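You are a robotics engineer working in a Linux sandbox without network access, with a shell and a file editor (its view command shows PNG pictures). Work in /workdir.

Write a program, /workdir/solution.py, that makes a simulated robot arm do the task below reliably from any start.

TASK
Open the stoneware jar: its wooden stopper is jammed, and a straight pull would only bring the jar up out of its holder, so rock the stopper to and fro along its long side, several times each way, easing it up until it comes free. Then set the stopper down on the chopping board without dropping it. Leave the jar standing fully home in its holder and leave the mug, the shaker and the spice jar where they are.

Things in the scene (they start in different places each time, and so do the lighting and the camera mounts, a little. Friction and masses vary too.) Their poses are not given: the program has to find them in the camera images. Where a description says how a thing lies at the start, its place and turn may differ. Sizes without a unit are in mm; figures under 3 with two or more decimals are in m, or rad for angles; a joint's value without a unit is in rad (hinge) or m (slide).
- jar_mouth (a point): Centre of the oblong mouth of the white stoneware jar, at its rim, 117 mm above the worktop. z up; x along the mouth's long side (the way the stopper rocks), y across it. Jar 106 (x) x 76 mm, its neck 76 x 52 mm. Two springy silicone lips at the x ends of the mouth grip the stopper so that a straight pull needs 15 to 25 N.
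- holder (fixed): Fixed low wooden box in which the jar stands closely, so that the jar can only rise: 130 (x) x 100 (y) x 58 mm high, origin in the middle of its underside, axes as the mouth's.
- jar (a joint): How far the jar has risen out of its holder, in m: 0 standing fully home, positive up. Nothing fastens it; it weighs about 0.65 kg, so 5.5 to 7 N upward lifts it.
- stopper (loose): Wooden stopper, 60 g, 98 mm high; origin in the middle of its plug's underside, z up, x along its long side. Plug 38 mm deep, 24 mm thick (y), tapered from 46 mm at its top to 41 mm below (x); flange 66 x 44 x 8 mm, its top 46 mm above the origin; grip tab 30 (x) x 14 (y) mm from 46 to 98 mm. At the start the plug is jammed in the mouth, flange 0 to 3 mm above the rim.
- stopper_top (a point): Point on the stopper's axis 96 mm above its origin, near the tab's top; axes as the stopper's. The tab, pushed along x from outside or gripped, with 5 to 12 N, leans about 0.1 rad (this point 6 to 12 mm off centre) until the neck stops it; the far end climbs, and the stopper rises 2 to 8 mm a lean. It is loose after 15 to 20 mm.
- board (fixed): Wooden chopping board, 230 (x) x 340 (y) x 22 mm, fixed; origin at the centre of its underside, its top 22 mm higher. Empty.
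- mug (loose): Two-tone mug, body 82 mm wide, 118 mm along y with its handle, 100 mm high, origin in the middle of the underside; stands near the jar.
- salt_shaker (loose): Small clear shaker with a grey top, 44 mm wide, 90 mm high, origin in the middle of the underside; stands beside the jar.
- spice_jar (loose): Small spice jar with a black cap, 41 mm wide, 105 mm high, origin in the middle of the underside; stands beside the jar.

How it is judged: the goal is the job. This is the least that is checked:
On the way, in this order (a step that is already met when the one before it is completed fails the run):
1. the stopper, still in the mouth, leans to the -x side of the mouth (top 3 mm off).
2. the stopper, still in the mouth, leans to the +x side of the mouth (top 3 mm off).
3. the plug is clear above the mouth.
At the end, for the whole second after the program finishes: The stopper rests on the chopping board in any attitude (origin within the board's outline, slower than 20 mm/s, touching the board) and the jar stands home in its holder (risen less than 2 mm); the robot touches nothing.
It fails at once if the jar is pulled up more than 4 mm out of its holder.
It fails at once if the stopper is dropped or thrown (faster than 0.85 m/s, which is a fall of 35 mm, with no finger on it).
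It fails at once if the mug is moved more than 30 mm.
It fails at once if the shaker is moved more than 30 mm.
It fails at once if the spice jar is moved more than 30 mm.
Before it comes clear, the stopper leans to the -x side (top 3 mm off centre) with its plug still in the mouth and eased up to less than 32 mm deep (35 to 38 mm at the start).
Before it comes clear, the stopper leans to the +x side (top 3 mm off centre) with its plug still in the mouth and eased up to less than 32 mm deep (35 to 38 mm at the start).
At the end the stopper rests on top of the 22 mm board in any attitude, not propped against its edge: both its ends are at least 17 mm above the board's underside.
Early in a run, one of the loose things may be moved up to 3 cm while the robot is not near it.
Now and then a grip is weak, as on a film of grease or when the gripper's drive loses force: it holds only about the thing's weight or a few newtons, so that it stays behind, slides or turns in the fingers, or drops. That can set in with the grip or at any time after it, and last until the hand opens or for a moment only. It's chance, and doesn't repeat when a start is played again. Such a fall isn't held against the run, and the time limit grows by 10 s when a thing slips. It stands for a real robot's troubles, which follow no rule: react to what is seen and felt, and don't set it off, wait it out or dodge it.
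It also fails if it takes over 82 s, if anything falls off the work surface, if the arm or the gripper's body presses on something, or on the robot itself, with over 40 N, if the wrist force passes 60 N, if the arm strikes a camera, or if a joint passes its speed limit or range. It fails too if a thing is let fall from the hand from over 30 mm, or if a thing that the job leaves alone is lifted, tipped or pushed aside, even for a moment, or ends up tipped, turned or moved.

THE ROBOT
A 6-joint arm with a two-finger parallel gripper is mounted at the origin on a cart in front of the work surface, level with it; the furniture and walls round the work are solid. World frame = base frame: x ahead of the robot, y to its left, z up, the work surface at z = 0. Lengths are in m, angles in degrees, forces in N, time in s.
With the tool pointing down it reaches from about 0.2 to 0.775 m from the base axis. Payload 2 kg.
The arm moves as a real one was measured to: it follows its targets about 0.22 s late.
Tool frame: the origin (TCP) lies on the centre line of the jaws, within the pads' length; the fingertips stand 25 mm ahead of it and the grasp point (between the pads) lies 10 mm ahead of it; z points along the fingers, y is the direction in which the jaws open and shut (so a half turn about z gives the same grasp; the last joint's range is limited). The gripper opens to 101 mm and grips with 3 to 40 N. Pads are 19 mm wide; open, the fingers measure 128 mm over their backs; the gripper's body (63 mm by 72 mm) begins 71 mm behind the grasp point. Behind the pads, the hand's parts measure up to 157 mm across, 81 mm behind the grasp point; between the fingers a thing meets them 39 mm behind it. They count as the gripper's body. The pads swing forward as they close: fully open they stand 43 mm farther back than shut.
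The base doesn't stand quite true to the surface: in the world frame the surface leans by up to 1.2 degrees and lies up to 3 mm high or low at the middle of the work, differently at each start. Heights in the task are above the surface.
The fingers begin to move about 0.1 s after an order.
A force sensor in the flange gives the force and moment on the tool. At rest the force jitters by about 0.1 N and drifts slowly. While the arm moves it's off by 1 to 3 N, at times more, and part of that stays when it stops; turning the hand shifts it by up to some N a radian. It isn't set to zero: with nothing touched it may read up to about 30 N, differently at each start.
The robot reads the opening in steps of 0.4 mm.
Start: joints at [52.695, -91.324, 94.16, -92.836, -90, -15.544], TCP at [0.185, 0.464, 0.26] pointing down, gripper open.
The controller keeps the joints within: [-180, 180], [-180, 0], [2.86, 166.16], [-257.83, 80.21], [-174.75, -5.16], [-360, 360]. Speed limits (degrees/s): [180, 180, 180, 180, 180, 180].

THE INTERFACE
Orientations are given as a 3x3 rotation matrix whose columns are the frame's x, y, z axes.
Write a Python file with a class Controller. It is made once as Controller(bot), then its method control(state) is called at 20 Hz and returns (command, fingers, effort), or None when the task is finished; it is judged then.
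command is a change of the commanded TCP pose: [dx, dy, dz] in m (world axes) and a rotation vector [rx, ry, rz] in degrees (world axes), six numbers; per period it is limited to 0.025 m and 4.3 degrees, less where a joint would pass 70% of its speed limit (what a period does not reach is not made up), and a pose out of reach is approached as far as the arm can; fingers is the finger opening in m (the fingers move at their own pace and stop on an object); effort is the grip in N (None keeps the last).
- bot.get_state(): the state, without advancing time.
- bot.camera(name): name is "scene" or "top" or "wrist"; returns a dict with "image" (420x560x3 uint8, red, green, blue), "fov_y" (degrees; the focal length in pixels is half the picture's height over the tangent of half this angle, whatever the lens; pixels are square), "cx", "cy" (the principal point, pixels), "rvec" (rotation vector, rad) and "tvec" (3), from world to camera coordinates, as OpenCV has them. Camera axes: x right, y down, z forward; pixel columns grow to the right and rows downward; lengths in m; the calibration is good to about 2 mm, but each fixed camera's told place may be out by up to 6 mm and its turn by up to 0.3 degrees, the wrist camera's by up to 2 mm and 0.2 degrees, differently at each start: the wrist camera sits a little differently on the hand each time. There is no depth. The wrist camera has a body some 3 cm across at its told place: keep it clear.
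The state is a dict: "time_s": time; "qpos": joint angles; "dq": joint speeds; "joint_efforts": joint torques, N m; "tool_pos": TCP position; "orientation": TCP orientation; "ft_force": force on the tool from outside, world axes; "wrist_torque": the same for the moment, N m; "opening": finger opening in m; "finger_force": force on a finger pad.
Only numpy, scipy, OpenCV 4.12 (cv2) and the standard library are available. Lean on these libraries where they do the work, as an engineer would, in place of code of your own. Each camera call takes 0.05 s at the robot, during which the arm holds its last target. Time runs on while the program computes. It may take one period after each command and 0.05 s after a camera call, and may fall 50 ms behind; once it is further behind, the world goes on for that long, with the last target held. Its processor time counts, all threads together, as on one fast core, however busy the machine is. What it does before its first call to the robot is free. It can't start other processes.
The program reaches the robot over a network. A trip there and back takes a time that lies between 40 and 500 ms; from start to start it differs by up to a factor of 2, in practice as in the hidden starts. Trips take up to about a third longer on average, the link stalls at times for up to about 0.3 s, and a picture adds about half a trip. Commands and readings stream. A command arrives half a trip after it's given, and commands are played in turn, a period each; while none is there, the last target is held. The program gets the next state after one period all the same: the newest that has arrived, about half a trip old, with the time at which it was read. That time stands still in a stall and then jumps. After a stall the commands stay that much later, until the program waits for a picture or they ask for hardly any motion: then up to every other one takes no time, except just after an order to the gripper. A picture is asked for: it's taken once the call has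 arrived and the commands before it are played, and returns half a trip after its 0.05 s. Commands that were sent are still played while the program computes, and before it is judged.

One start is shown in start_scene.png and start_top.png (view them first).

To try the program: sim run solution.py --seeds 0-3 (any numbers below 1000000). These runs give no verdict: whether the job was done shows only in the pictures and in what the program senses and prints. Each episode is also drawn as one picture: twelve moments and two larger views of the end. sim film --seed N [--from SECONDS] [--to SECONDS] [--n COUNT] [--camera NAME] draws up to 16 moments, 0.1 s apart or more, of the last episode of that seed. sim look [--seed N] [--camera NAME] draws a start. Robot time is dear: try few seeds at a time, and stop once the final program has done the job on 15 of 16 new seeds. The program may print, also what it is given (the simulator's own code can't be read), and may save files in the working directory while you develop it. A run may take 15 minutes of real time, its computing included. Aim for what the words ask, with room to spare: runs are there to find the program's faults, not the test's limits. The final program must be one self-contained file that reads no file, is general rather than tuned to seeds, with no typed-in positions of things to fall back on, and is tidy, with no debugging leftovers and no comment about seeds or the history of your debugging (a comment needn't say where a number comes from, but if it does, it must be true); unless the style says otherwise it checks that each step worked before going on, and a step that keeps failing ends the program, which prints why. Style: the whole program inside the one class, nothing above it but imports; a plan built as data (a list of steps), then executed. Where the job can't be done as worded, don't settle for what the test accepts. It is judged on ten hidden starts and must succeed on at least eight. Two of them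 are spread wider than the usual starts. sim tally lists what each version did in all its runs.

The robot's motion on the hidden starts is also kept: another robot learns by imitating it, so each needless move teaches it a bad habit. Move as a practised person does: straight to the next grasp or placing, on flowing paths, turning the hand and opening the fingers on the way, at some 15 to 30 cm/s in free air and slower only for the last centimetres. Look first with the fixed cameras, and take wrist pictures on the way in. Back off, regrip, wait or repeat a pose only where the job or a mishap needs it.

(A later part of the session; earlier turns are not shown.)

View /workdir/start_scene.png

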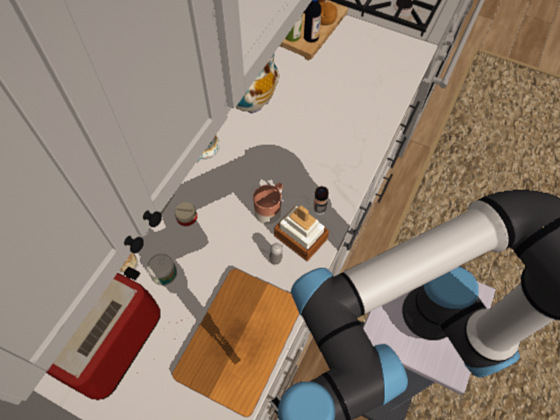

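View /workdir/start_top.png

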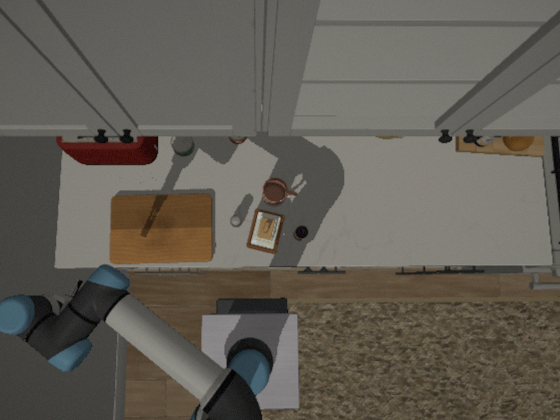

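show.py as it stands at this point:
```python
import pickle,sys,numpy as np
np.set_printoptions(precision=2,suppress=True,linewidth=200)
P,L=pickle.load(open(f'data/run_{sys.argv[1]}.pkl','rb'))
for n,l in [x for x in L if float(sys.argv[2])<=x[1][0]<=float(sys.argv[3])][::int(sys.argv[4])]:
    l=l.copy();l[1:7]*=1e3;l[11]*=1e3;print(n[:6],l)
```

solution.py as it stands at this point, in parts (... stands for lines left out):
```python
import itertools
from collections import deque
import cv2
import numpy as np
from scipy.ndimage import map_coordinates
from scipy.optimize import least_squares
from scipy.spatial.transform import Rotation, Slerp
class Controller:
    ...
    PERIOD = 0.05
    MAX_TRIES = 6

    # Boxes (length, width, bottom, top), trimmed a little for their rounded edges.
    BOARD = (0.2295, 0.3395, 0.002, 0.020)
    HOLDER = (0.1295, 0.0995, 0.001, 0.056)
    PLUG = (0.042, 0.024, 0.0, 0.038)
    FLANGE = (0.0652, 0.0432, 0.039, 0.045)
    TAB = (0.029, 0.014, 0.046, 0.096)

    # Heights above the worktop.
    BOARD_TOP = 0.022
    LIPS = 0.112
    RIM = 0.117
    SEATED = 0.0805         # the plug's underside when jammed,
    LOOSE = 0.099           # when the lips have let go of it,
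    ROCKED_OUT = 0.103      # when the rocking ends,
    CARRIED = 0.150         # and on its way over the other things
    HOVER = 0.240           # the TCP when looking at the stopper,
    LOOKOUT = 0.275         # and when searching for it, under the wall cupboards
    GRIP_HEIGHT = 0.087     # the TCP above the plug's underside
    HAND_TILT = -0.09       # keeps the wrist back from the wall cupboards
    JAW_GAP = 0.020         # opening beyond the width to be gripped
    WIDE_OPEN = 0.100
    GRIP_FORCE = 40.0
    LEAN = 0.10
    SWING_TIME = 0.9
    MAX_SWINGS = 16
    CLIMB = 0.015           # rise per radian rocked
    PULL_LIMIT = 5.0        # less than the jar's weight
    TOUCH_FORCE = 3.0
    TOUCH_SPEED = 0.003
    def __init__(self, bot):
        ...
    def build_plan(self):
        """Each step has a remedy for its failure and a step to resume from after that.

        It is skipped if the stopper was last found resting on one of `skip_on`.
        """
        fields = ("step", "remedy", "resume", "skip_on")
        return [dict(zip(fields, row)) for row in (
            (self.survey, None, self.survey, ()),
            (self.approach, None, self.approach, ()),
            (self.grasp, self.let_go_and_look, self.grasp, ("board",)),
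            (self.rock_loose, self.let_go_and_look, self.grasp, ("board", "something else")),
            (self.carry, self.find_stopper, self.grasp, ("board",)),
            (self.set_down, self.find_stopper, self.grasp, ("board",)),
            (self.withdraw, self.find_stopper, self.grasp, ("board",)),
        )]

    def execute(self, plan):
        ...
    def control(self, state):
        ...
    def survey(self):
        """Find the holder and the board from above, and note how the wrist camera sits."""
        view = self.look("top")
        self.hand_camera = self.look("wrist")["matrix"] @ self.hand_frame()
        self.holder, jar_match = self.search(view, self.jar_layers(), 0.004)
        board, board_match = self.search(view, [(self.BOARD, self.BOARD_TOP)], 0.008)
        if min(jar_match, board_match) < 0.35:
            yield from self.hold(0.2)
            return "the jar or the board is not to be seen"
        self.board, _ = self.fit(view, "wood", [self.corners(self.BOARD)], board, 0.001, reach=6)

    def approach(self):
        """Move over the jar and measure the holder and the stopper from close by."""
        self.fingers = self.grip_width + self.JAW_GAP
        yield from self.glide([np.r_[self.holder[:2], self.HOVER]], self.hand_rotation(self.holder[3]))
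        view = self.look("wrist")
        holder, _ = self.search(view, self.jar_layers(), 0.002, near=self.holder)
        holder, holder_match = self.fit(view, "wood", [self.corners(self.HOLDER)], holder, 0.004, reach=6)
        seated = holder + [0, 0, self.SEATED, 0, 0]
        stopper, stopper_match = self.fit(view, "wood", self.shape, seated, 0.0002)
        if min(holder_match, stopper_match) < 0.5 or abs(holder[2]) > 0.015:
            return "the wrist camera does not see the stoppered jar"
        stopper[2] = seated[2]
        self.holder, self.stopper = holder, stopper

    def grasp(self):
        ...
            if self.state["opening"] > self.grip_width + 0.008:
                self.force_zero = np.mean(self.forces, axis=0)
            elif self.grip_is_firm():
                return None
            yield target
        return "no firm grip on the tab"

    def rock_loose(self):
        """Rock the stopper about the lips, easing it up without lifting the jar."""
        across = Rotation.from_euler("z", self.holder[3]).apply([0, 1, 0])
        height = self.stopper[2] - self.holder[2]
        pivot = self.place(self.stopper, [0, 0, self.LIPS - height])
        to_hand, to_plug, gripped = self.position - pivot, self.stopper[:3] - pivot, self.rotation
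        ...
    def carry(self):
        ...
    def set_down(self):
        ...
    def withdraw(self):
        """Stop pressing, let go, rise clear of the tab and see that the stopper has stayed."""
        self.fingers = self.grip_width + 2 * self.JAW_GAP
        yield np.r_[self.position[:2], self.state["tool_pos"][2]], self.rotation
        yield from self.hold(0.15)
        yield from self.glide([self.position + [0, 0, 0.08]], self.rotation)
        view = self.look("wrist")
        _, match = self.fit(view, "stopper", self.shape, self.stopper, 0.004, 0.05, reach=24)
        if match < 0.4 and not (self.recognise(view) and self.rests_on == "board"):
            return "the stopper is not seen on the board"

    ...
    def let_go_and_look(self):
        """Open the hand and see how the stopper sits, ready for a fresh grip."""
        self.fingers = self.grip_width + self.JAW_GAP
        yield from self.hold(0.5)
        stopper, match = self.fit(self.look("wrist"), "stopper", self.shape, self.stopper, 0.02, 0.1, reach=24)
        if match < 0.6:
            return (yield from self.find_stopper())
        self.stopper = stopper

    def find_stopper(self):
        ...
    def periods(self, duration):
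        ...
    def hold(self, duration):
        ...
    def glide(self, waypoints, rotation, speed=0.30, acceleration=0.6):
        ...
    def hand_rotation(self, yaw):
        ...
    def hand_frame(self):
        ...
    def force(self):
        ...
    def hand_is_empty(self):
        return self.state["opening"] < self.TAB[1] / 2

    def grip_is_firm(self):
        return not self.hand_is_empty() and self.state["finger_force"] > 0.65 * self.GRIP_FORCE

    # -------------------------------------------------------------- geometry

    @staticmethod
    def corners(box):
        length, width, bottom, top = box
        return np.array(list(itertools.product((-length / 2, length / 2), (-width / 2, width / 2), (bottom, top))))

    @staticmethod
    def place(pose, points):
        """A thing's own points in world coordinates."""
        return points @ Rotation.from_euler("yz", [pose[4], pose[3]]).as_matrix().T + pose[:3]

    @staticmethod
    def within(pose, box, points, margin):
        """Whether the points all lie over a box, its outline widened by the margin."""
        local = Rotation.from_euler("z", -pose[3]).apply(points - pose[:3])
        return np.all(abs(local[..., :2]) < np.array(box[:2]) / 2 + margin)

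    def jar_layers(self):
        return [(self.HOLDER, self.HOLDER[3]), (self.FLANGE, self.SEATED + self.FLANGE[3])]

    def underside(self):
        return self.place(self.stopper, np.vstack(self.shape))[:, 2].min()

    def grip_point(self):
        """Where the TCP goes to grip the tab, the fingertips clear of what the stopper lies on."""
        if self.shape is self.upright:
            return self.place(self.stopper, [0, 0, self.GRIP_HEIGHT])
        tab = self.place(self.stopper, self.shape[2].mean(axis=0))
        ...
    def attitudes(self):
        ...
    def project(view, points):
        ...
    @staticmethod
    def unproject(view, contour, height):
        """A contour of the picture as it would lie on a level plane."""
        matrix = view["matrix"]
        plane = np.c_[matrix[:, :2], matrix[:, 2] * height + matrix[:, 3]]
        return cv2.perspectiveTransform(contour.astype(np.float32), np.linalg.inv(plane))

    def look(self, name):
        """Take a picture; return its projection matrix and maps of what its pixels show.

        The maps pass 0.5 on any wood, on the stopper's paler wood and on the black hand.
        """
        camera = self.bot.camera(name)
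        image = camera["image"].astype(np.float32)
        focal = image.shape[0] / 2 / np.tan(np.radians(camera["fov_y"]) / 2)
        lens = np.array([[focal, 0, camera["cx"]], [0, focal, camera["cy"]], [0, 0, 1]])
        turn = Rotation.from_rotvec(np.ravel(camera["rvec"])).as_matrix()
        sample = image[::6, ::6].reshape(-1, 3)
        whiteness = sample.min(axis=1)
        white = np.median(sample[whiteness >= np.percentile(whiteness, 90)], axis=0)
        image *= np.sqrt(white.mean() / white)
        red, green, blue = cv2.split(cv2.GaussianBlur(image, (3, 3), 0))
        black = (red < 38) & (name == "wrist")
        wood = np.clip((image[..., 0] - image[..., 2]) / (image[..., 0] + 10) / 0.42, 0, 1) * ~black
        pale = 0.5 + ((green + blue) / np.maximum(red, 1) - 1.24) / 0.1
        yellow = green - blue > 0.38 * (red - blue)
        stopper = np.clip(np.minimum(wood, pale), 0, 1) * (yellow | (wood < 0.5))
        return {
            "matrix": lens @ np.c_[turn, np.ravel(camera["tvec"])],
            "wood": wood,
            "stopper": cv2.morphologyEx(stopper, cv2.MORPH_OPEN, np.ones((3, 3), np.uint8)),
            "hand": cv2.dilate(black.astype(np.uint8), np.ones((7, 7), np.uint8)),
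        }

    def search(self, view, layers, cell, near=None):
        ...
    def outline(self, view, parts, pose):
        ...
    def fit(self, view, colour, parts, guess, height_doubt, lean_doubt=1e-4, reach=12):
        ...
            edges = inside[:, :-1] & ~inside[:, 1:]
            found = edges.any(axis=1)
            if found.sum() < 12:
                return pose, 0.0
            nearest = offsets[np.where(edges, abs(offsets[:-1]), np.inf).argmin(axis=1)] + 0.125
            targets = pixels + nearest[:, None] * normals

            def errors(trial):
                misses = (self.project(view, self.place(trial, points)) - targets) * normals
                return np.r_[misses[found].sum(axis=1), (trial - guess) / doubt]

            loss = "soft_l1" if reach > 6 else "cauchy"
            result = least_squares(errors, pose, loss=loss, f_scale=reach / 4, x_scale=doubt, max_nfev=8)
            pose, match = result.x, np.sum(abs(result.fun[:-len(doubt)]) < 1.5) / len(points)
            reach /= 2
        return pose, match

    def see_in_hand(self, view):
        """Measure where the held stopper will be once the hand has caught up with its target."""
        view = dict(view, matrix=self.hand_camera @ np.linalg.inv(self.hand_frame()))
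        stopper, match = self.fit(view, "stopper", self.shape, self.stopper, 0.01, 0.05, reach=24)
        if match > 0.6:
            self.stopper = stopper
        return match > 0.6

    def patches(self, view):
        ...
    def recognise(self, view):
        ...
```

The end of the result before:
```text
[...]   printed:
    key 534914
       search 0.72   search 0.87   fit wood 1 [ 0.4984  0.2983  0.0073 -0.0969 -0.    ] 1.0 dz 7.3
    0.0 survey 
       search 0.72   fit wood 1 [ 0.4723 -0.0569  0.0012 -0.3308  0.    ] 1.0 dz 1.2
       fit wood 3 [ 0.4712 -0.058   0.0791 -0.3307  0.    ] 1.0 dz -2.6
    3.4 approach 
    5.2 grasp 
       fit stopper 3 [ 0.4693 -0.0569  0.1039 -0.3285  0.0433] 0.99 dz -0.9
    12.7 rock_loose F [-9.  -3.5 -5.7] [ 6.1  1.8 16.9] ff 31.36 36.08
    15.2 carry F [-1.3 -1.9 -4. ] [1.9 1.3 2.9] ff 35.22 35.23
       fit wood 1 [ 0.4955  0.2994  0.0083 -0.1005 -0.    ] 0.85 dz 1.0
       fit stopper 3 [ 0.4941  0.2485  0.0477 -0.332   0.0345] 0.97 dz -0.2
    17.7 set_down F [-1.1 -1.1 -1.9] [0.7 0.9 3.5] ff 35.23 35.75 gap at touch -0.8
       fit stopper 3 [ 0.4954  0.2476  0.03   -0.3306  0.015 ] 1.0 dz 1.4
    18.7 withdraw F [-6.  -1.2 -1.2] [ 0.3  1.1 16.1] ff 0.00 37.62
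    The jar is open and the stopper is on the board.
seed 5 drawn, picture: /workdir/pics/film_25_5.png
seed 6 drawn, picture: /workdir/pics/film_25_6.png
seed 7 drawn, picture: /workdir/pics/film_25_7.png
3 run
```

```bash
cd /workdir; cat > viz.py <<'E'
import pickle,sys,numpy as np,cv2
from solution import Controller
class B:
    def camera(s,n):return s.c
b=B();c=Controller(b);R=[]
for a in sys.argv[1:]:
    k,i=a.split(':');p=pickle.load(open(f'data/run_{k}.pkl','rb'))[0][int(i)];b.c=p['cam'];v=c.look('wrist')
    im=b.c['image'][...,::-1];m=(np.dstack([v['hand']*.6,v['stopper'],v['wood']])*255).astype('u1')
    R.append(np.vstack([cv2.resize(x[70:320,200:430],None,fx=2,fy=2,interpolation=0) for x in(im,m)]))
    print(im[245,285],im[245,345],im[190,300],im[190,340],im[30,500])
cv2.imwrite('m.png',np.hstack(R))
E
python3 viz.py 315571:2 315571:3 315571:4 295955:4;python3 show.py 534914 5 8 2
```

View /workdir/m.png

```text
[199 211 221] [55 60 68] [123 133 145] [ 74 100 124] [191 203 216]
[35 36 44] [46 54 62] [109 168 219] [111 168 219] [187 197 212]
[ 67  97 124] [51 57 66] [112 175 226] [217 229 236] [192 203 216]
[24 19 20] [33 26 27] [137 207 223] [135 204 222] [216 217 214]
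grasp [  5.01 471.23 -57.99 168.74 471.37 -57.98 170.68  -0.35   0.29   0.4    0.    34.12  -0.12   0.13  -0.1 ]
grasp [  5.12 471.23 -57.99 168.74 471.24 -57.99 169.4    0.18   0.38   0.29   0.    23.59  -0.13   0.13  -0.11]
rock_l [  5.22 471.15 -57.97 168.77 471.21 -58.35 169.18  -8.97  -1.53  16.89  31.36  13.07  -0.02   2.54  -0.2 ]
rock_l [  5.33 470.54 -57.78 168.93 471.2  -58.32 169.32  -6.91  -1.57   9.51  33.8   13.07  -0.36   1.8   -0.21]
rock_l [  5.42 469.51 -57.45 169.2  471.21 -58.35 169.32  -6.66  -1.47  10.26  33.84  13.07  -0.32   1.86  -0.21]
rock_l [  5.52 468.38 -57.08 169.46 471.2  -58.32 169.32  -6.51  -1.66  10.43  33.87  13.07  -0.31   1.89  -0.2 ]
rock_l [  5.62 467.51 -56.81 169.64 471.18 -58.32 169.27  -6.29  -1.76  10.09  33.91  13.07  -0.29   1.82  -0.2 ]
rock_l [  5.72 467.18 -56.71 169.71 471.06 -58.24 169.32  -3.15  -2.04   7.67  33.62  13.07  -0.41   1.08  -0.18]
rock_l [  5.83 467.49 -56.83 169.82 470.69 -58.07 169.4    1.38  -2.88   2.92  34.07  13.07  -0.73  -0.28  -0.17]
rock_l [  5.92 468.38 -57.14 170.13 470.   -57.88 169.65   2.38  -2.26   5.63  34.76  13.07  -0.61  -0.44  -0.16]
rock_l [  6.02 469.75 -57.61 170.58 469.28 -57.61 170.06   4.7   -3.5    4.78  34.42  13.07  -0.83  -1.02  -0.19]
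rock_l [  6.12 471.43 -58.19 171.06 468.55 -57.39 170.31   6.09  -3.54   2.71  34.24  13.07  -0.95  -1.46  -0.23]
rock_l [  6.22 473.2  -58.79 171.5  468.27 -57.25 170.54   4.69  -2.36   4.87  34.76  13.07  -0.77  -1.16  -0.2 ]
rock_l [  6.33 474.81 -59.35 171.85 468.33 -57.26 170.53   3.55  -1.7    3.17  34.49  13.07  -0.64  -0.87  -0.21]
rock_l [  6.39 476.04 -59.77 172.07 468.62 -57.32 170.55   1.46  -0.65   1.93  34.4   13.07  -0.43  -0.47  -0.21]
rock_l [  6.52 476.7  -60.   172.18 469.68 -57.6  170.71  -1.34   0.21   2.74  34.55  13.07  -0.07   0.27  -0.17]
rock_l [  6.62 476.7  -60.   172.23 471.31 -58.16 171.15  -0.12  -0.57   1.71  34.43  13.07  -0.11   0.14  -0.13]
rock_l [  6.7  476.05 -59.77 172.47 472.61 -58.58 171.49  -1.49   0.9    2.73  34.76  13.07  -0.02   0.22  -0.11]
rock_l [  6.82 474.82 -59.35 172.91 474.37 -59.21 171.84  -0.72   0.41   1.51  34.51  13.07  -0.01   0.21  -0.12]
rock_l [  6.92 473.14 -58.77 173.45 475.63 -59.64 172.16  -1.18   0.42   3.36  34.85  13.07  -0.03   0.19  -0.1 ]
rock_l [  7.03 471.19 -58.1  173.99 476.42 -59.92 172.38  -1.73   0.72   3.9   34.95  13.07   0.     0.24  -0.1 ]
rock_l [  7.12 469.21 -57.42 174.47 476.51 -59.93 172.52  -1.3    0.42   2.6   34.81  13.07  -0.03   0.17  -0.11]
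rock_l [  7.22 467.44 -56.82 174.83 475.86 -59.77 172.54  -0.3    0.23  -0.62  34.33  13.07  -0.15  -0.06  -0.11]
rock_l [  7.32 466.11 -56.36 175.06 474.93 -59.42 172.73   2.48   0.21  -3.45  34.91  13.07  -0.31  -0.45  -0.1 ]
rock_l [  7.42 465.4  -56.12 175.17 473.28 -58.84 173.18   1.58  -0.58  -2.84  35.01  13.07  -0.19  -0.07  -0.1 ]
rock_l [  7.53 465.4  -56.12 175.21 471.54 -58.25 173.79   1.36  -0.84  -1.18  35.29  13.07  -0.18   0.03  -0.12]
rock_l [  7.62 466.08 -56.35 175.46 469.77 -57.63 174.36   2.22   0.51   0.86  35.57  13.07  -0.1    0.09  -0.13]
rock_l [  7.72 467.37 -56.79 175.9  468.15 -57.09 174.83   0.58   0.3    1.6   35.74  13.07  -0.07   0.17  -0.12]
rock_l [  7.82 469.14 -57.4  176.44 466.95 -56.67 175.13   1.94   0.82   1.8   35.78  13.07  -0.08   0.11  -0.12]
rock_l [  7.92 471.19 -58.1  176.99 466.1  -56.35 175.35   0.49  -0.24   1.63  35.78  13.07  -0.09   0.16  -0.13]
```

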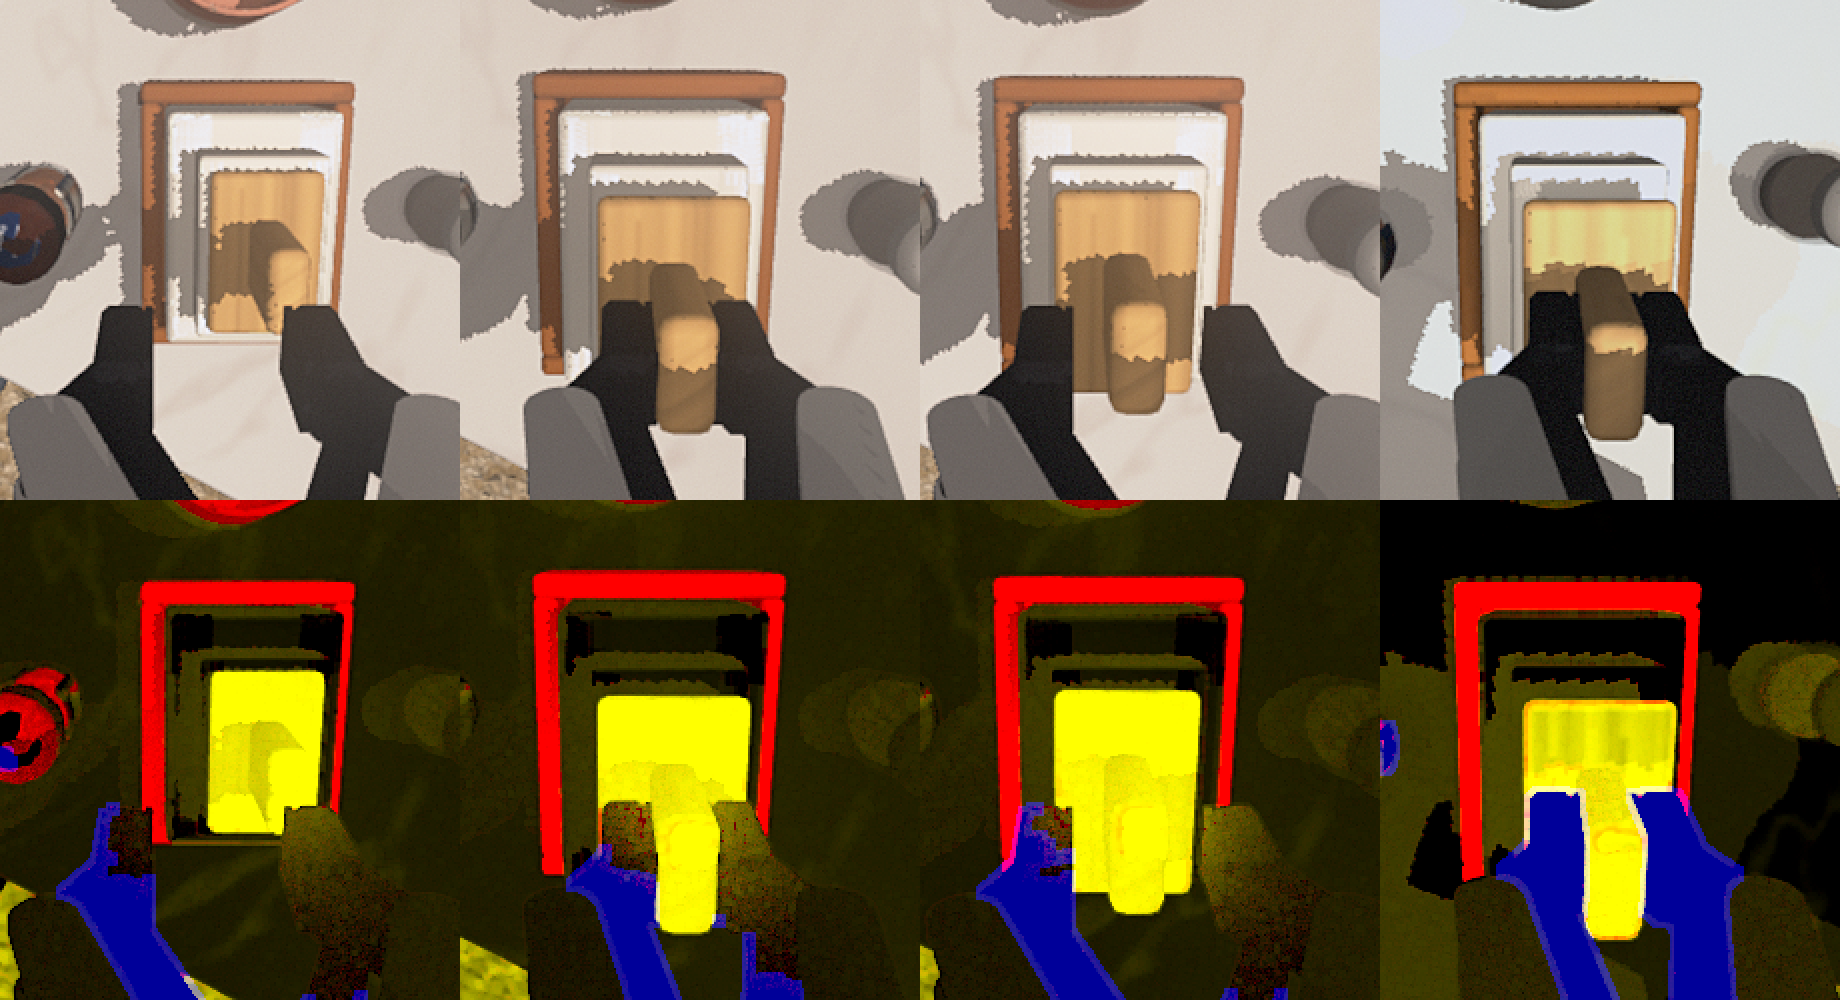

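```bash
cd /workdir; python3 - <<'E'
s=open('solution.py').read()
def R(a,b):
    global s
    assert s.count(a)==1,a
    s=s.replace(a,b)
R("TAB = (0.029, 0.014, 0.046, 0.096)","TAB = (0.029, 0.014, 0.046, 0.093)")
R("""        self.hand_camera = self.look("wrist")["matrix"] @ self.hand_frame()
""","""        self.hand_camera = self.camera_matrix(self.bot.camera("wrist")) @ self.hand_frame()
""")
R("""        yield from self.glide([np.r_[self.holder[:2], self.HOVER]], self.hand_rotation(self.holder[3]))
""","""        hover = self.place(self.holder, [-0.015, 0, self.HOVER])
        yield from self.glide([hover], self.hand_rotation(self.holder[3]))
""")
R('''    def look(self, name):
''','''    @staticmethod
    def camera_matrix(camera):
        focal = camera["image"].shape[0] / 2 / np.tan(np.radians(camera["fov_y"]) / 2)
        lens = np.array([[focal, 0, camera["cx"]], [0, focal, camera["cy"]], [0, 0, 1]])
        return lens @ np.c_[Rotation.from_rotvec(np.ravel(camera["rvec"])).as_matrix(), np.ravel(camera["tvec"])]

    def finger_outlines(self):
        """Polygons of the wrist picture that cover the fingers, which draw back as they open."""
        opening = max(self.fingers, self.grip_width)
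        inner, back = opening / 2 - 0.003, 0.043 * (opening / self.WIDE_OPEN) ** 2.5
        profile = ((inner, 0.026), (inner + 0.019, 0.026), (inner + 0.05, -0.015), (inner, -0.015))
        for side in (-1, 1):
            finger = np.array([(x, side * y, z - back) for x in (-0.013, 0.013) for y, z in profile])
            yield cv2.convexHull(np.rint(self.project({"matrix": self.hand_camera}, finger)).astype(np.int32))

    def look(self, name):
''')
R('''        focal = image.shape[0] / 2 / np.tan(np.radians(camera["fov_y"]) / 2)
        lens = np.array([[focal, 0, camera["cx"]], [0, focal, camera["cy"]], [0, 0, 1]])
        turn = Rotation.from_rotvec(np.ravel(camera["rvec"])).as_matrix()
''','')
R('''        return {
            "matrix": lens @ np.c_[turn, np.ravel(camera["tvec"])],
''','''        hand = cv2.dilate(black.astype(np.uint8), np.ones((5, 5), np.uint8))
        if name == "wrist":
            for finger in self.finger_outlines():
                cv2.fillConvexPoly(hand, finger, 1)
        return {
            "matrix": self.camera_matrix(camera),
''')
R('"hand": cv2.dilate(black.astype(np.uint8), np.ones((7, 7), np.uint8)),','"hand": hand,')
R("on the black hand","on the hand")
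R('''                misses = (self.project(view, self.place(trial, points)) - targets) * normals
                return np.r_[misses[found].sum(axis=1), (trial - guess) / doubt]

            loss = "soft_l1" if reach > 6 else "cauchy"
            result = least_squares(errors, pose, loss=loss, f_scale=reach / 4, x_scale=doubt, max_nfev=8)
            pose, match = result.x, np.sum(abs(result.fun[:-len(doubt)]) < 1.5) / len(points)
''','''                # Large misses count for less: they may be the edges of other things.
                return np.r_[np.arcsinh(misses(trial) * 4 / reach) * reach / 4, (trial - guess) / doubt]

            pose = least_squares(errors, pose, x_scale=doubt, max_nfev=8).x
            match = np.sum(abs(misses(pose)) < 1.5) / len(points)
''')
R('''            def errors(trial):
''','''            def misses(trial):
                return ((self.project(view, self.place(trial, points)) - targets) * normals)[found].sum(axis=1)

            def errors(trial):
''')
R("np.arcsinh(misses(trial) * 4 / reach) * reach / 4","np.arcsinh(misses(trial) * 3 / reach)")
open('solution.py','w').write(s)
E
cat > off2.py <<'E'
import pickle,glob,numpy as np,cv2
from scipy.spatial.transform import Rotation
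from solution import Controller
np.set_printoptions(precision=4,suppress=True,linewidth=200)
class B:
    def camera(s,n):return s.c
b=B();c=Controller(b)
d=pickle.load(open('data/start_315571.pkl','rb'));c.position=d['state']['tool_pos'];c.rotation=Rotation.from_matrix(d['state']['orientation'])
c.hand_camera=c.camera_matrix(d['wrist'])@c.hand_frame()
if __name__=='__main__':
  I=[]
  for k in(315571,295955,250837):
    P,L=pickle.load(open(f'data/run_{k}.pkl','rb'))
    for p in P[3:7]:
        b.c=p['cam'];held=p['step'] in('rock_loose','set_down');c.fingers=0 if held else .034 if p['step'][0]=='l' else .054
        v=c.look('wrist');c.stopper=p['stopper']
        if held:
            c.position=[l[1][1:4] for l in L if l[1][0]<p['t']][-1];c.rotation=c.hand_rotation(c.stopper[3]);r=c.see_in_hand(v),c.stopper-p['stopper']
        else:r=c.fit(v,'stopper',c.shape,c.stopper,.02,.1,24)
        print(k,p['step'],r);im=b.c['image'][...,::-1].copy();im[...,0][v['hand']>0]+=70;I.append(im[120:360,130:490])
  cv2.imwrite('m.png',np.vstack([np.hstack(I[:4]),np.hstack(I[4:8])]))
E
python3 off2.py
```

View /workdir/m.png

```text
315571 rock_loose (np.True_, array([-0.001 ,  0.0008,  0.0023, -0.0033,  0.0214]))
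315571 let_go_and_look (array([ 0.4681, -0.2011,  0.0946,  0.5371,  0.001 ]), np.float64(0.9841269841269841))
315571 rock_loose (np.True_, array([-0.002 ,  0.    ,  0.0023, -0.0021,  0.0225]))
315571 let_go_and_look (array([ 0.4679, -0.2   ,  0.0946,  0.5268, -0.0258]), np.float64(0.9508196721311475))
295955 let_go_and_look (array([ 0.4915, -0.1892,  0.0748, -0.2518, -0.0101]), np.float64(0.9841269841269841))
295955 rock_loose (np.True_, array([-0.0017,  0.0004,  0.0033, -0.0161,  0.0246]))
295955 set_down (np.True_, array([ 0.0008, -0.    , -0.0016, -0.0073, -0.0368]))
295955 withdraw (array([ 0.4821,  0.1389,  0.0219, -0.2561, -0.0033]), np.float64(1.0))
250837 rock_loose (np.True_, array([-0.001 , -0.0001, -0.0005,  0.0077,  0.0007]))
250837 set_down (np.True_, array([ 0.002 , -0.0014,  0.0039,  0.0201, -0.0224]))
250837 withdraw (array([ 0.4794,  0.3257,  0.0343, -0.5852,  0.0003]), np.float64(1.0))
```

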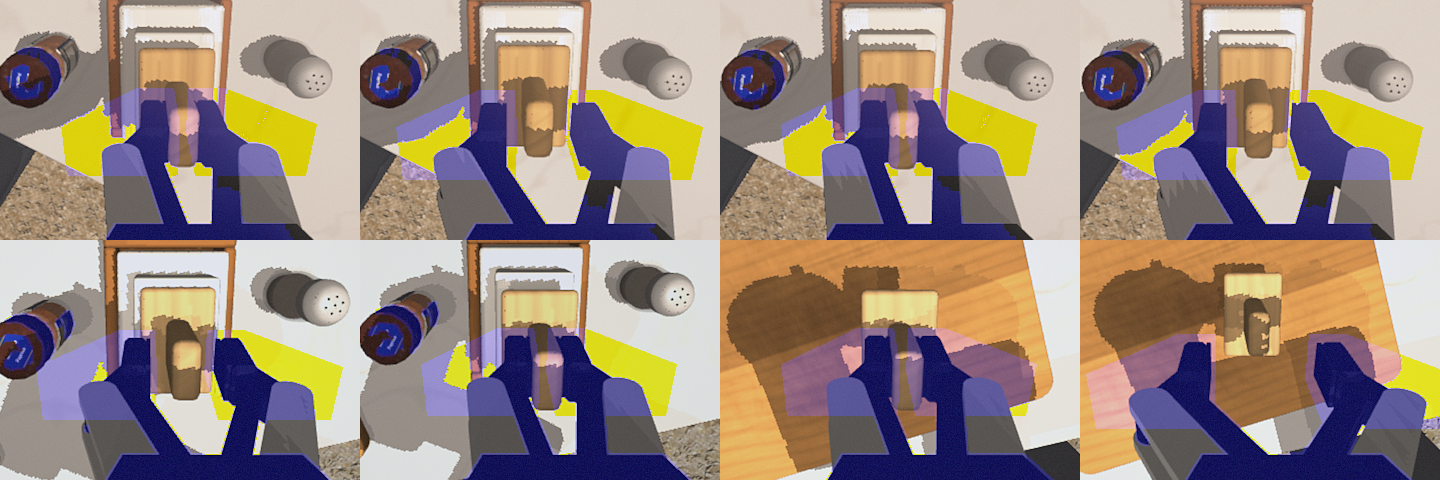

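```bash
cd /workdir; python3 - <<'E'
s=open('solution.py').read()
def R(a,b):
    global s
    assert s.count(a)==1,a
    s=s.replace(a,b)
R("opening / 2 - 0.003","opening / 2 - 0.002")
R("((inner, 0.026), (inner + 0.019, 0.026), (inner + 0.05, -0.015), (inner, -0.015))","((inner, 0.026), (inner + 0.017, 0.026), (inner + 0.03, -0.005), (inner, -0.005))")
R("(-0.013, 0.013)","(-0.010, 0.012)")
R('''    def see_in_hand(self, view):''','''    def measure_stopper(self, view, height_doubt, lean_doubt):
        """The stopper's pose if it is seen about where it is expected, else None."""
        for colour in ("stopper", "wood"):
            pose, match = self.fit(view, colour, self.shape, self.stopper, height_doubt, lean_doubt, reach=24)
            if match > 0.6:
                return pose
        return None

    def see_in_hand(self, view):''')
R('''        stopper, match = self.fit(view, "stopper", self.shape, self.stopper, 0.01, 0.05, reach=24)
        if match > 0.6:
            self.stopper = stopper
        return match > 0.6
''','''        seen = self.measure_stopper(view, 0.006, 0.05)
        if seen is not None and seen[2] < self.stopper[2] - 0.002:
            self.stopper = seen
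        return seen is not None
''')
R('''"""Measure where the held stopper will be once the hand has caught up with its target."""''','''"""Whether the stopper is seen in the hand; notes its new pose if it has slid down.

        The picture is read as if the hand had already caught up with its target.
        """''')
R('''        _, match = self.fit(view, "stopper", self.shape, self.stopper, 0.004, 0.05, reach=24)
        if match < 0.4 and not''','''        stayed = self.measure_stopper(view, 0.004, 0.05) is not None
        if not stayed and not''')
R('''        stopper, match = self.fit(self.look("wrist"), "stopper", self.shape, self.stopper, 0.02, 0.1, reach=24)
        if match < 0.6:
            return (yield from self.find_stopper())
        self.stopper = stopper
''','''        seen = self.measure_stopper(self.look("wrist"), 0.02, 0.1)
        if seen is None:
            return (yield from self.find_stopper())
        self.stopper = seen
''')
open('solution.py','w').write(s)
E
cat > drop_tail.py <<'E'
def tamper(s,r):
    D={250837:.2,315571:.0,204686:.42,305289:.27,294910:.17,295955:0.16,573942:.3,534914:.0}.get(s.key,.2)
    if s.step=='carry' and not hasattr(s,'n') and np.linalg.norm(s.position[:2]-s.holder[:2])>=D: s.n=0
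    if hasattr(s,'n'):
        s.n+=1
        if 4<s.n<11:return r[0],.022,r[2]
        if D==0 and s.n<20:return r[0],.022,r[2]
    return r
Controller.tamper=tamper
E
cat solution.py dbg_tail.py drop_tail.py > drop.py; sim run drop.py --seeds 0-3 | grep -v search
```

```text
seed 0: ran (24.49 s, 0.18 s of it while the program computed)
  peaks (forces smoothed over 0.04 s; joint_speed as a share of its limit): {'wrist_N': 13.84, 'joint_speed': 0.33}
  printed:
    key 250837
    0.0 survey 
       fit wood 3 [ 0.4348 -0.2614  0.0813 -0.5822  0.    ] 1.0 dz -0.0
    3.7 approach 
    5.3 grasp 
       fit stopper 3 [ 0.434  -0.2612  0.1042 -0.5801  0.0035] 0.98 dz -0.3
    12.8 rock_loose F [-1.4 -1.5 -4.2] [3.3 3.6 6.5] ff 34.20 35.96
    15.1 carry F [-1.1 -2.3 -2.6] [1.4 1.7 2.6] ff 0.00 35.15
    carry: the stopper has slipped out of the fingers
       fit stopper 3 [ 0.442   0.1344  0.0202 -0.0124  0.2772] 0.99 dz 7.8
       fit stopper 3 [ 0.4445  0.1338  0.03   -0.0171  0.1926] 1.0 dz -2.9
       fit stopper 3 [ 0.3519  0.1282  0.042  -0.005   0.1783] 0.48 dz 9.2
       fit stopper 3 [ 0.4414  0.1333  0.0213 -0.0174  0.2725] 0.93 dz 8.9
       fit stopper 3 [ 0.4442  0.1337  0.0373 -0.0115  0.0483] 0.94 dz 4.5
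       fit stopper 3 [ 0.4383  0.1245  0.0172 -0.0448  0.3065] 0.52 dz -3.6
       fit stopper 3 [ 0.3511  0.128   0.0281 -0.0068 -0.181 ] 0.42 dz 15.7
    17.2 find_stopper 
    19.4 grasp 
    21.1 carry F [-6.7 -3.  -2. ] [ 2.1  0.4 11.8] ff 4.45 44.08
       fit wood 1 [ 0.4611  0.3779  0.0092  0.1631 -0.    ] 0.8 dz 8.6
       fit stopper 3 [ 0.4732  0.3294  0.049  -0.0107  0.236 ] 0.66 dz -17.7
    21.9 set_down F [-1.1 -0.8 -0.7] [1.6 0.8 3.3] ff 44.07 44.58 gap at touch 4.6
       fit stopper 3 [ 0.4734  0.3294  0.0473 -0.011   0.2665] 0.89 dz 2.5
    22.8 withdraw F [-7.  -2.1 -1.5] [ 1.5  0.7 12.8] ff 0.00 45.53
    The jar is open and the stopper is on the board.
seed 1: ran (32.54 s, 0.28 s of it while the program computed)
  peaks (forces smoothed over 0.04 s; joint_speed as a share of its limit): {'wrist_N': 14.19, 'joint_speed': 0.3}
  printed:
    key 315571
    0.0 survey 
       fit wood 3 [ 0.4693 -0.2029  0.0818  0.5401  0.    ] 1.0 dz 0.0
    3.6 approach 
    5.3 grasp 
       fit stopper 3 [ 0.4681 -0.2023  0.1056  0.538   0.0235] 1.0 dz 1.2
    12.8 rock_loose F [-2.2 -2.9 -6.9] [2.7 1.  5.8] ff 34.29 36.52
    14.5 carry F [-1.2 -2.8 -2.8] [1.3 1.4 2.8] ff 0.00 35.55
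    carry: the stopper has slipped out of the fingers
       fit stopper 3 [ 0.4676 -0.2031  0.0929  0.5574 -0.0034] 0.68 dz 1.9
       fit stopper 3 [ 0.4678 -0.2016  0.0945  0.5332  0.0143] 1.0 dz 3.5
       fit stopper 3 [ 0.2843  0.0291  0.0012 -0.5665  0.0942] 0.47 dz -0.1
    17.1 find_stopper 
    18.8 grasp 
    19.8 rock_loose F [-0.5 -1.6 -0.3] [ 2.1 -0.2  4.7] ff 34.56 35.25
    rock_loose: the grip has gone weak
       fit stopper 3 [ 0.469  -0.2003  0.0949  0.536  -0.0734] 0.97 dz -2.1
    20.3 let_go_and_look 
    21.5 grasp 
       fit stopper 3 [ 0.4671 -0.2006  0.1068  0.5355  0.0346] 1.0 dz 2.6
    24.7 rock_loose F [-0.5 -3.  -3.2] [ 3.8 -0.6  1.9] ff 34.64 35.35
    27.5 carry F [-2.7 -3.5 -2.9] [2.1 1.3 2.1] ff 35.00 35.52
       fit wood 1 [0.5094 0.3363 0.0004 0.1286 0.    ] 0.81 dz 0.4
       fit stopper 3 [0.5112 0.2938 0.0462 0.526  0.0232] 1.0 dz -0.8
    29.8 set_down F [-1.6 -1.  -0.9] [0.8 1.4 4. ] ff 35.51 36.08 gap at touch 0.0
       fit stopper 3 [0.5118 0.2944 0.0181 0.5381 0.0097] 1.0 dz -2.8
    30.8 withdraw F [-4.7 -2.1 -1. ] [ 1.2  1.3 15.2] ff 0.00 37.74
    The jar is open and the stopper is on the board.
seed 2: stopped at 16.60 s: the force at the wrist passed 60 N (16.6 s, 0.12 s of it while the program computed)
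  peaks (forces smoothed over 0.04 s; joint_speed as a share of its limit): {'wrist_N': 60.73, 'joint_speed': 0.29}
  printed:
    key 204686
    0.0 survey 
       fit wood 3 [ 0.4539 -0.2079  0.0772 -0.4932 -0.    ] 1.0 dz -0.0
    3.6 approach 
    5.3 grasp 
       fit stopper 3 [ 0.4526 -0.2073  0.0998 -0.4943  0.0088] 1.0 dz -0.6
    12.8 rock_loose F [-3.6 -1.  -3.3] [6.3 4.1 5.9] ff 34.52 35.90
    15.5 carry F [-2.9 -2.  -2.3] [1.4 2.7 1.7] ff 35.11 35.12
       fit wood 1 [ 0.4379  0.2723  0.0038  0.0276 -0.    ] 0.88 dz 3.2
       fit stopper 3 [ 0.4449  0.2237  0.0426 -0.481   0.0231] 0.98 dz -4.4
    16.5 set_down F [-1.9 -1.6 -1.3] [ 0.9  0.4 21. ] ff 0.02 35.12 gap at touch 11.5
seed 3: ran (24.48 s, 0.46 s of it while the program computed)
  peaks (forces smoothed over 0.04 s; joint_speed as a share of its limit): {'wrist_N': 8.49, 'joint_speed': 0.31}
  printed:
    key 305289
    0.0 survey 
       fit wood 3 [ 0.4445 -0.1983  0.0765  0.0951 -0.    ] 1.0 dz 0.0
    3.7 approach 
    5.7 grasp 
       fit stopper 3 [ 0.4446 -0.1981  0.1011  0.0961 -0.0084] 1.0 dz 1.5
    13.1 rock_loose F [-4.1 -1.4 -5.8] [1.6 3.4 7.7] ff 34.09 36.35
    15.9 carry F [-2.9 -1.8 -2.8] [1.8 2.1 1. ] ff 0.00 35.59
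    carry: the stopper has slipped out of the fingers
       fit stopper 3 [ 0.3415  0.158   0.0007  0.0407 -0.0145] 0.57 dz 4.7
       fit stopper 3 [ 0.2945  0.1618  0.012  -0.1601 -0.5159] 0.53 dz -4.0
       fit stopper 3 [ 0.2552 -0.5527  0.0263  0.9789  0.4862] 0.42 dz -1.7
       fit stopper 3 [ 0.2936  0.1559  0.0156 -0.1108 -0.2293] 0.53 dz -0.4
       fit stopper 3 [ 0.2722  0.0174 -0.005   0.9648 -0.0602] 0.42 dz -1.0
       fit stopper 3 [ 0.2998  0.0506  0.0284  0.9376 -0.2435] 0.44 dz 0.3
       fit stopper 3 [0.2981 0.0439 0.0164 0.9268 0.3513] 0.52 dz 0.4
       fit stopper 3 [ 0.2594 -0.0107  0.0084  1.0342 -0.348 ] 0.43 dz 0.8
       fit stopper 3 [ 0.3579  0.1218  0.0032 -0.591   0.1799] 0.48 dz -4.4
       fit stopper 3 [ 0.3635  0.1295  0.0248 -0.5202 -0.1876] 0.5 dz -3.3
       fit stopper 3 [ 0.3639  0.1312  0.0172 -0.5463  0.0944] 0.4 dz 1.2
    22.3 find_stopper 
    Giving up: the stopper is nowhere to be seen
seed 0 drawn, picture: /workdir/pics/film_29_0.png
seed 1 drawn, picture: /workdir/pics/film_29_1.png
seed 2 drawn, picture: /workdir/pics/film_29_2.png
seed 3 drawn, picture: /workdir/pics/film_29_3.png
4 run
```

View /workdir/pics/film_29_0.png

```bash
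cd /workdir; cat > viz.py <<'E'
from off2 import *
import sys
R=[];c.fingers=.1
for a in sys.argv[1:]:
    k,i=a.split(':');p=pickle.load(open(f'data/run_{k}.pkl','rb'))[0][int(i)];b.c=p['cam'];v=c.look('wrist')
    im=b.c['image'][...,::-1];m=(np.dstack([v['hand']*.6,v['stopper'],v['wood']])*255).astype('u1')
    R.append(np.vstack([im,m]))
cv2.imwrite('m.png',np.hstack(R))
E
python3 viz.py 305289:4 305289:6 250837:4; python3 show.py 250837 18.8 20.2 2; sim film --seed 2 --from 15.5 --to 16.6 --n 8 --camera wrist
```

View /workdir/m.png

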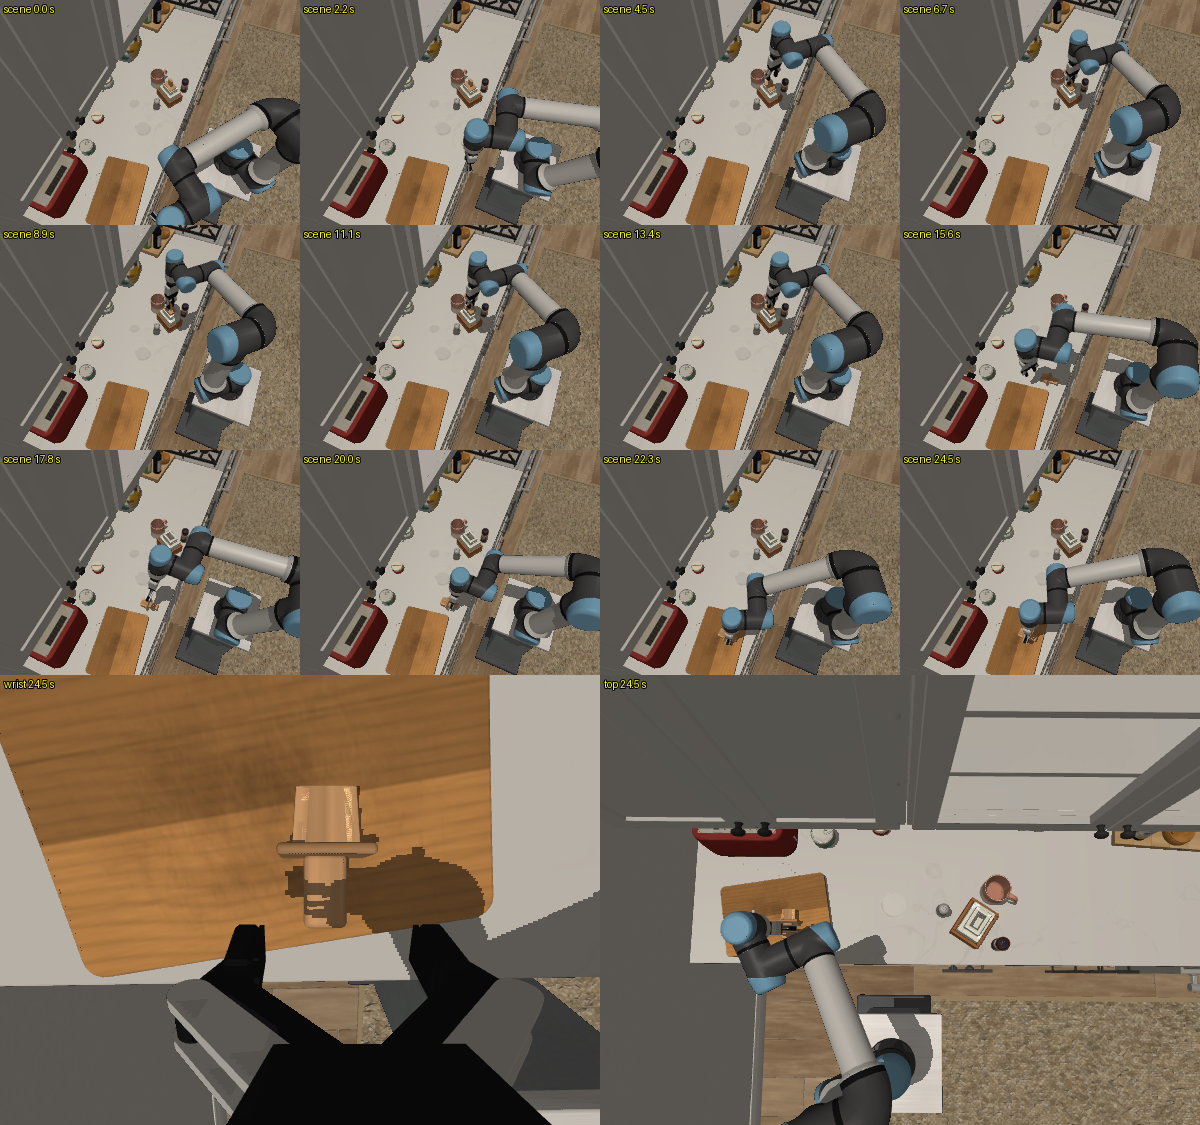

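```text
grasp [ 18.8  374.77 134.52  50.7  376.31 134.6   81.91   0.82   6.71   0.45   0.    49.01  -0.16  -0.11  -0.1 ]
grasp [ 18.88 374.77 134.52  50.7  375.69 134.56  68.39   0.9   -0.1    0.05   0.    49.01  -0.16  -0.14  -0.11]
grasp [ 19.   374.77 134.52  50.7  375.08 134.55  57.55  -0.94  -1.19   0.27   0.    49.01  -0.15  -0.1   -0.09]
grasp [ 19.08 374.77 134.52  50.7  374.89 134.54  54.    -0.19   0.59   0.03   0.    49.01  -0.14  -0.14  -0.1 ]
grasp [ 19.19 374.77 134.52  50.7  374.82 134.54  51.99  -0.34   0.57   0.04   0.    47.92  -0.13  -0.11  -0.09]
grasp [ 19.29 374.77 134.52  50.7  374.8  134.53  51.21   0.26  -0.32  -0.49   0.    35.57  -0.13  -0.12  -0.1 ]
carry [ 19.39 374.77 134.52  51.61 374.81 134.57  51.08  -5.93  -0.45  10.76  35.39  28.68  -0.24   1.51  -0.08]
carry [ 19.49 374.77 134.52  57.91 374.83 134.56  51.06  -6.38  -1.17  11.82  35.45  28.68  -0.27   1.73  -0.09]
carry [ 19.6  374.77 134.52  72.93 374.84 134.58  50.87   1.21   0.34   0.04   7.74  29.77  -0.05  -0.19  -0.09]
carry [ 19.69 374.77 134.52  96.65 374.74 134.57  50.9    1.14  -0.07  -0.02   4.69  29.77  -0.06  -0.17  -0.09]
carry [ 19.79 374.77 134.52 125.76 374.68 134.52  52.6    0.18  -0.3   -0.92   4.54  29.77  -0.15  -0.13  -0.1 ]
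carry [ 19.9  375.23 137.29 155.52 374.62 134.51  59.47  -0.48  -1.09  -1.25  44.05  27.95  -0.14  -0.08  -0.11]
carry [ 19.98 377.85 153.08 180.15 374.78 134.53  70.15   0.96  -1.57  -1.42  44.05  27.95  -0.15  -0.09  -0.11]
carry [ 20.09 382.47 180.88 189.19 375.43 134.55  91.57   1.79  -1.56  -1.96  44.05  27.95  -0.14  -0.09  -0.1 ]
carry [ 20.2  387.37 210.44 188.19 376.26 135.26 119.05   0.26  -1.61  -0.44  44.06  27.95  -0.23  -0.07  -0.11]
picture: /workdir/pics/part_1_2.png
```

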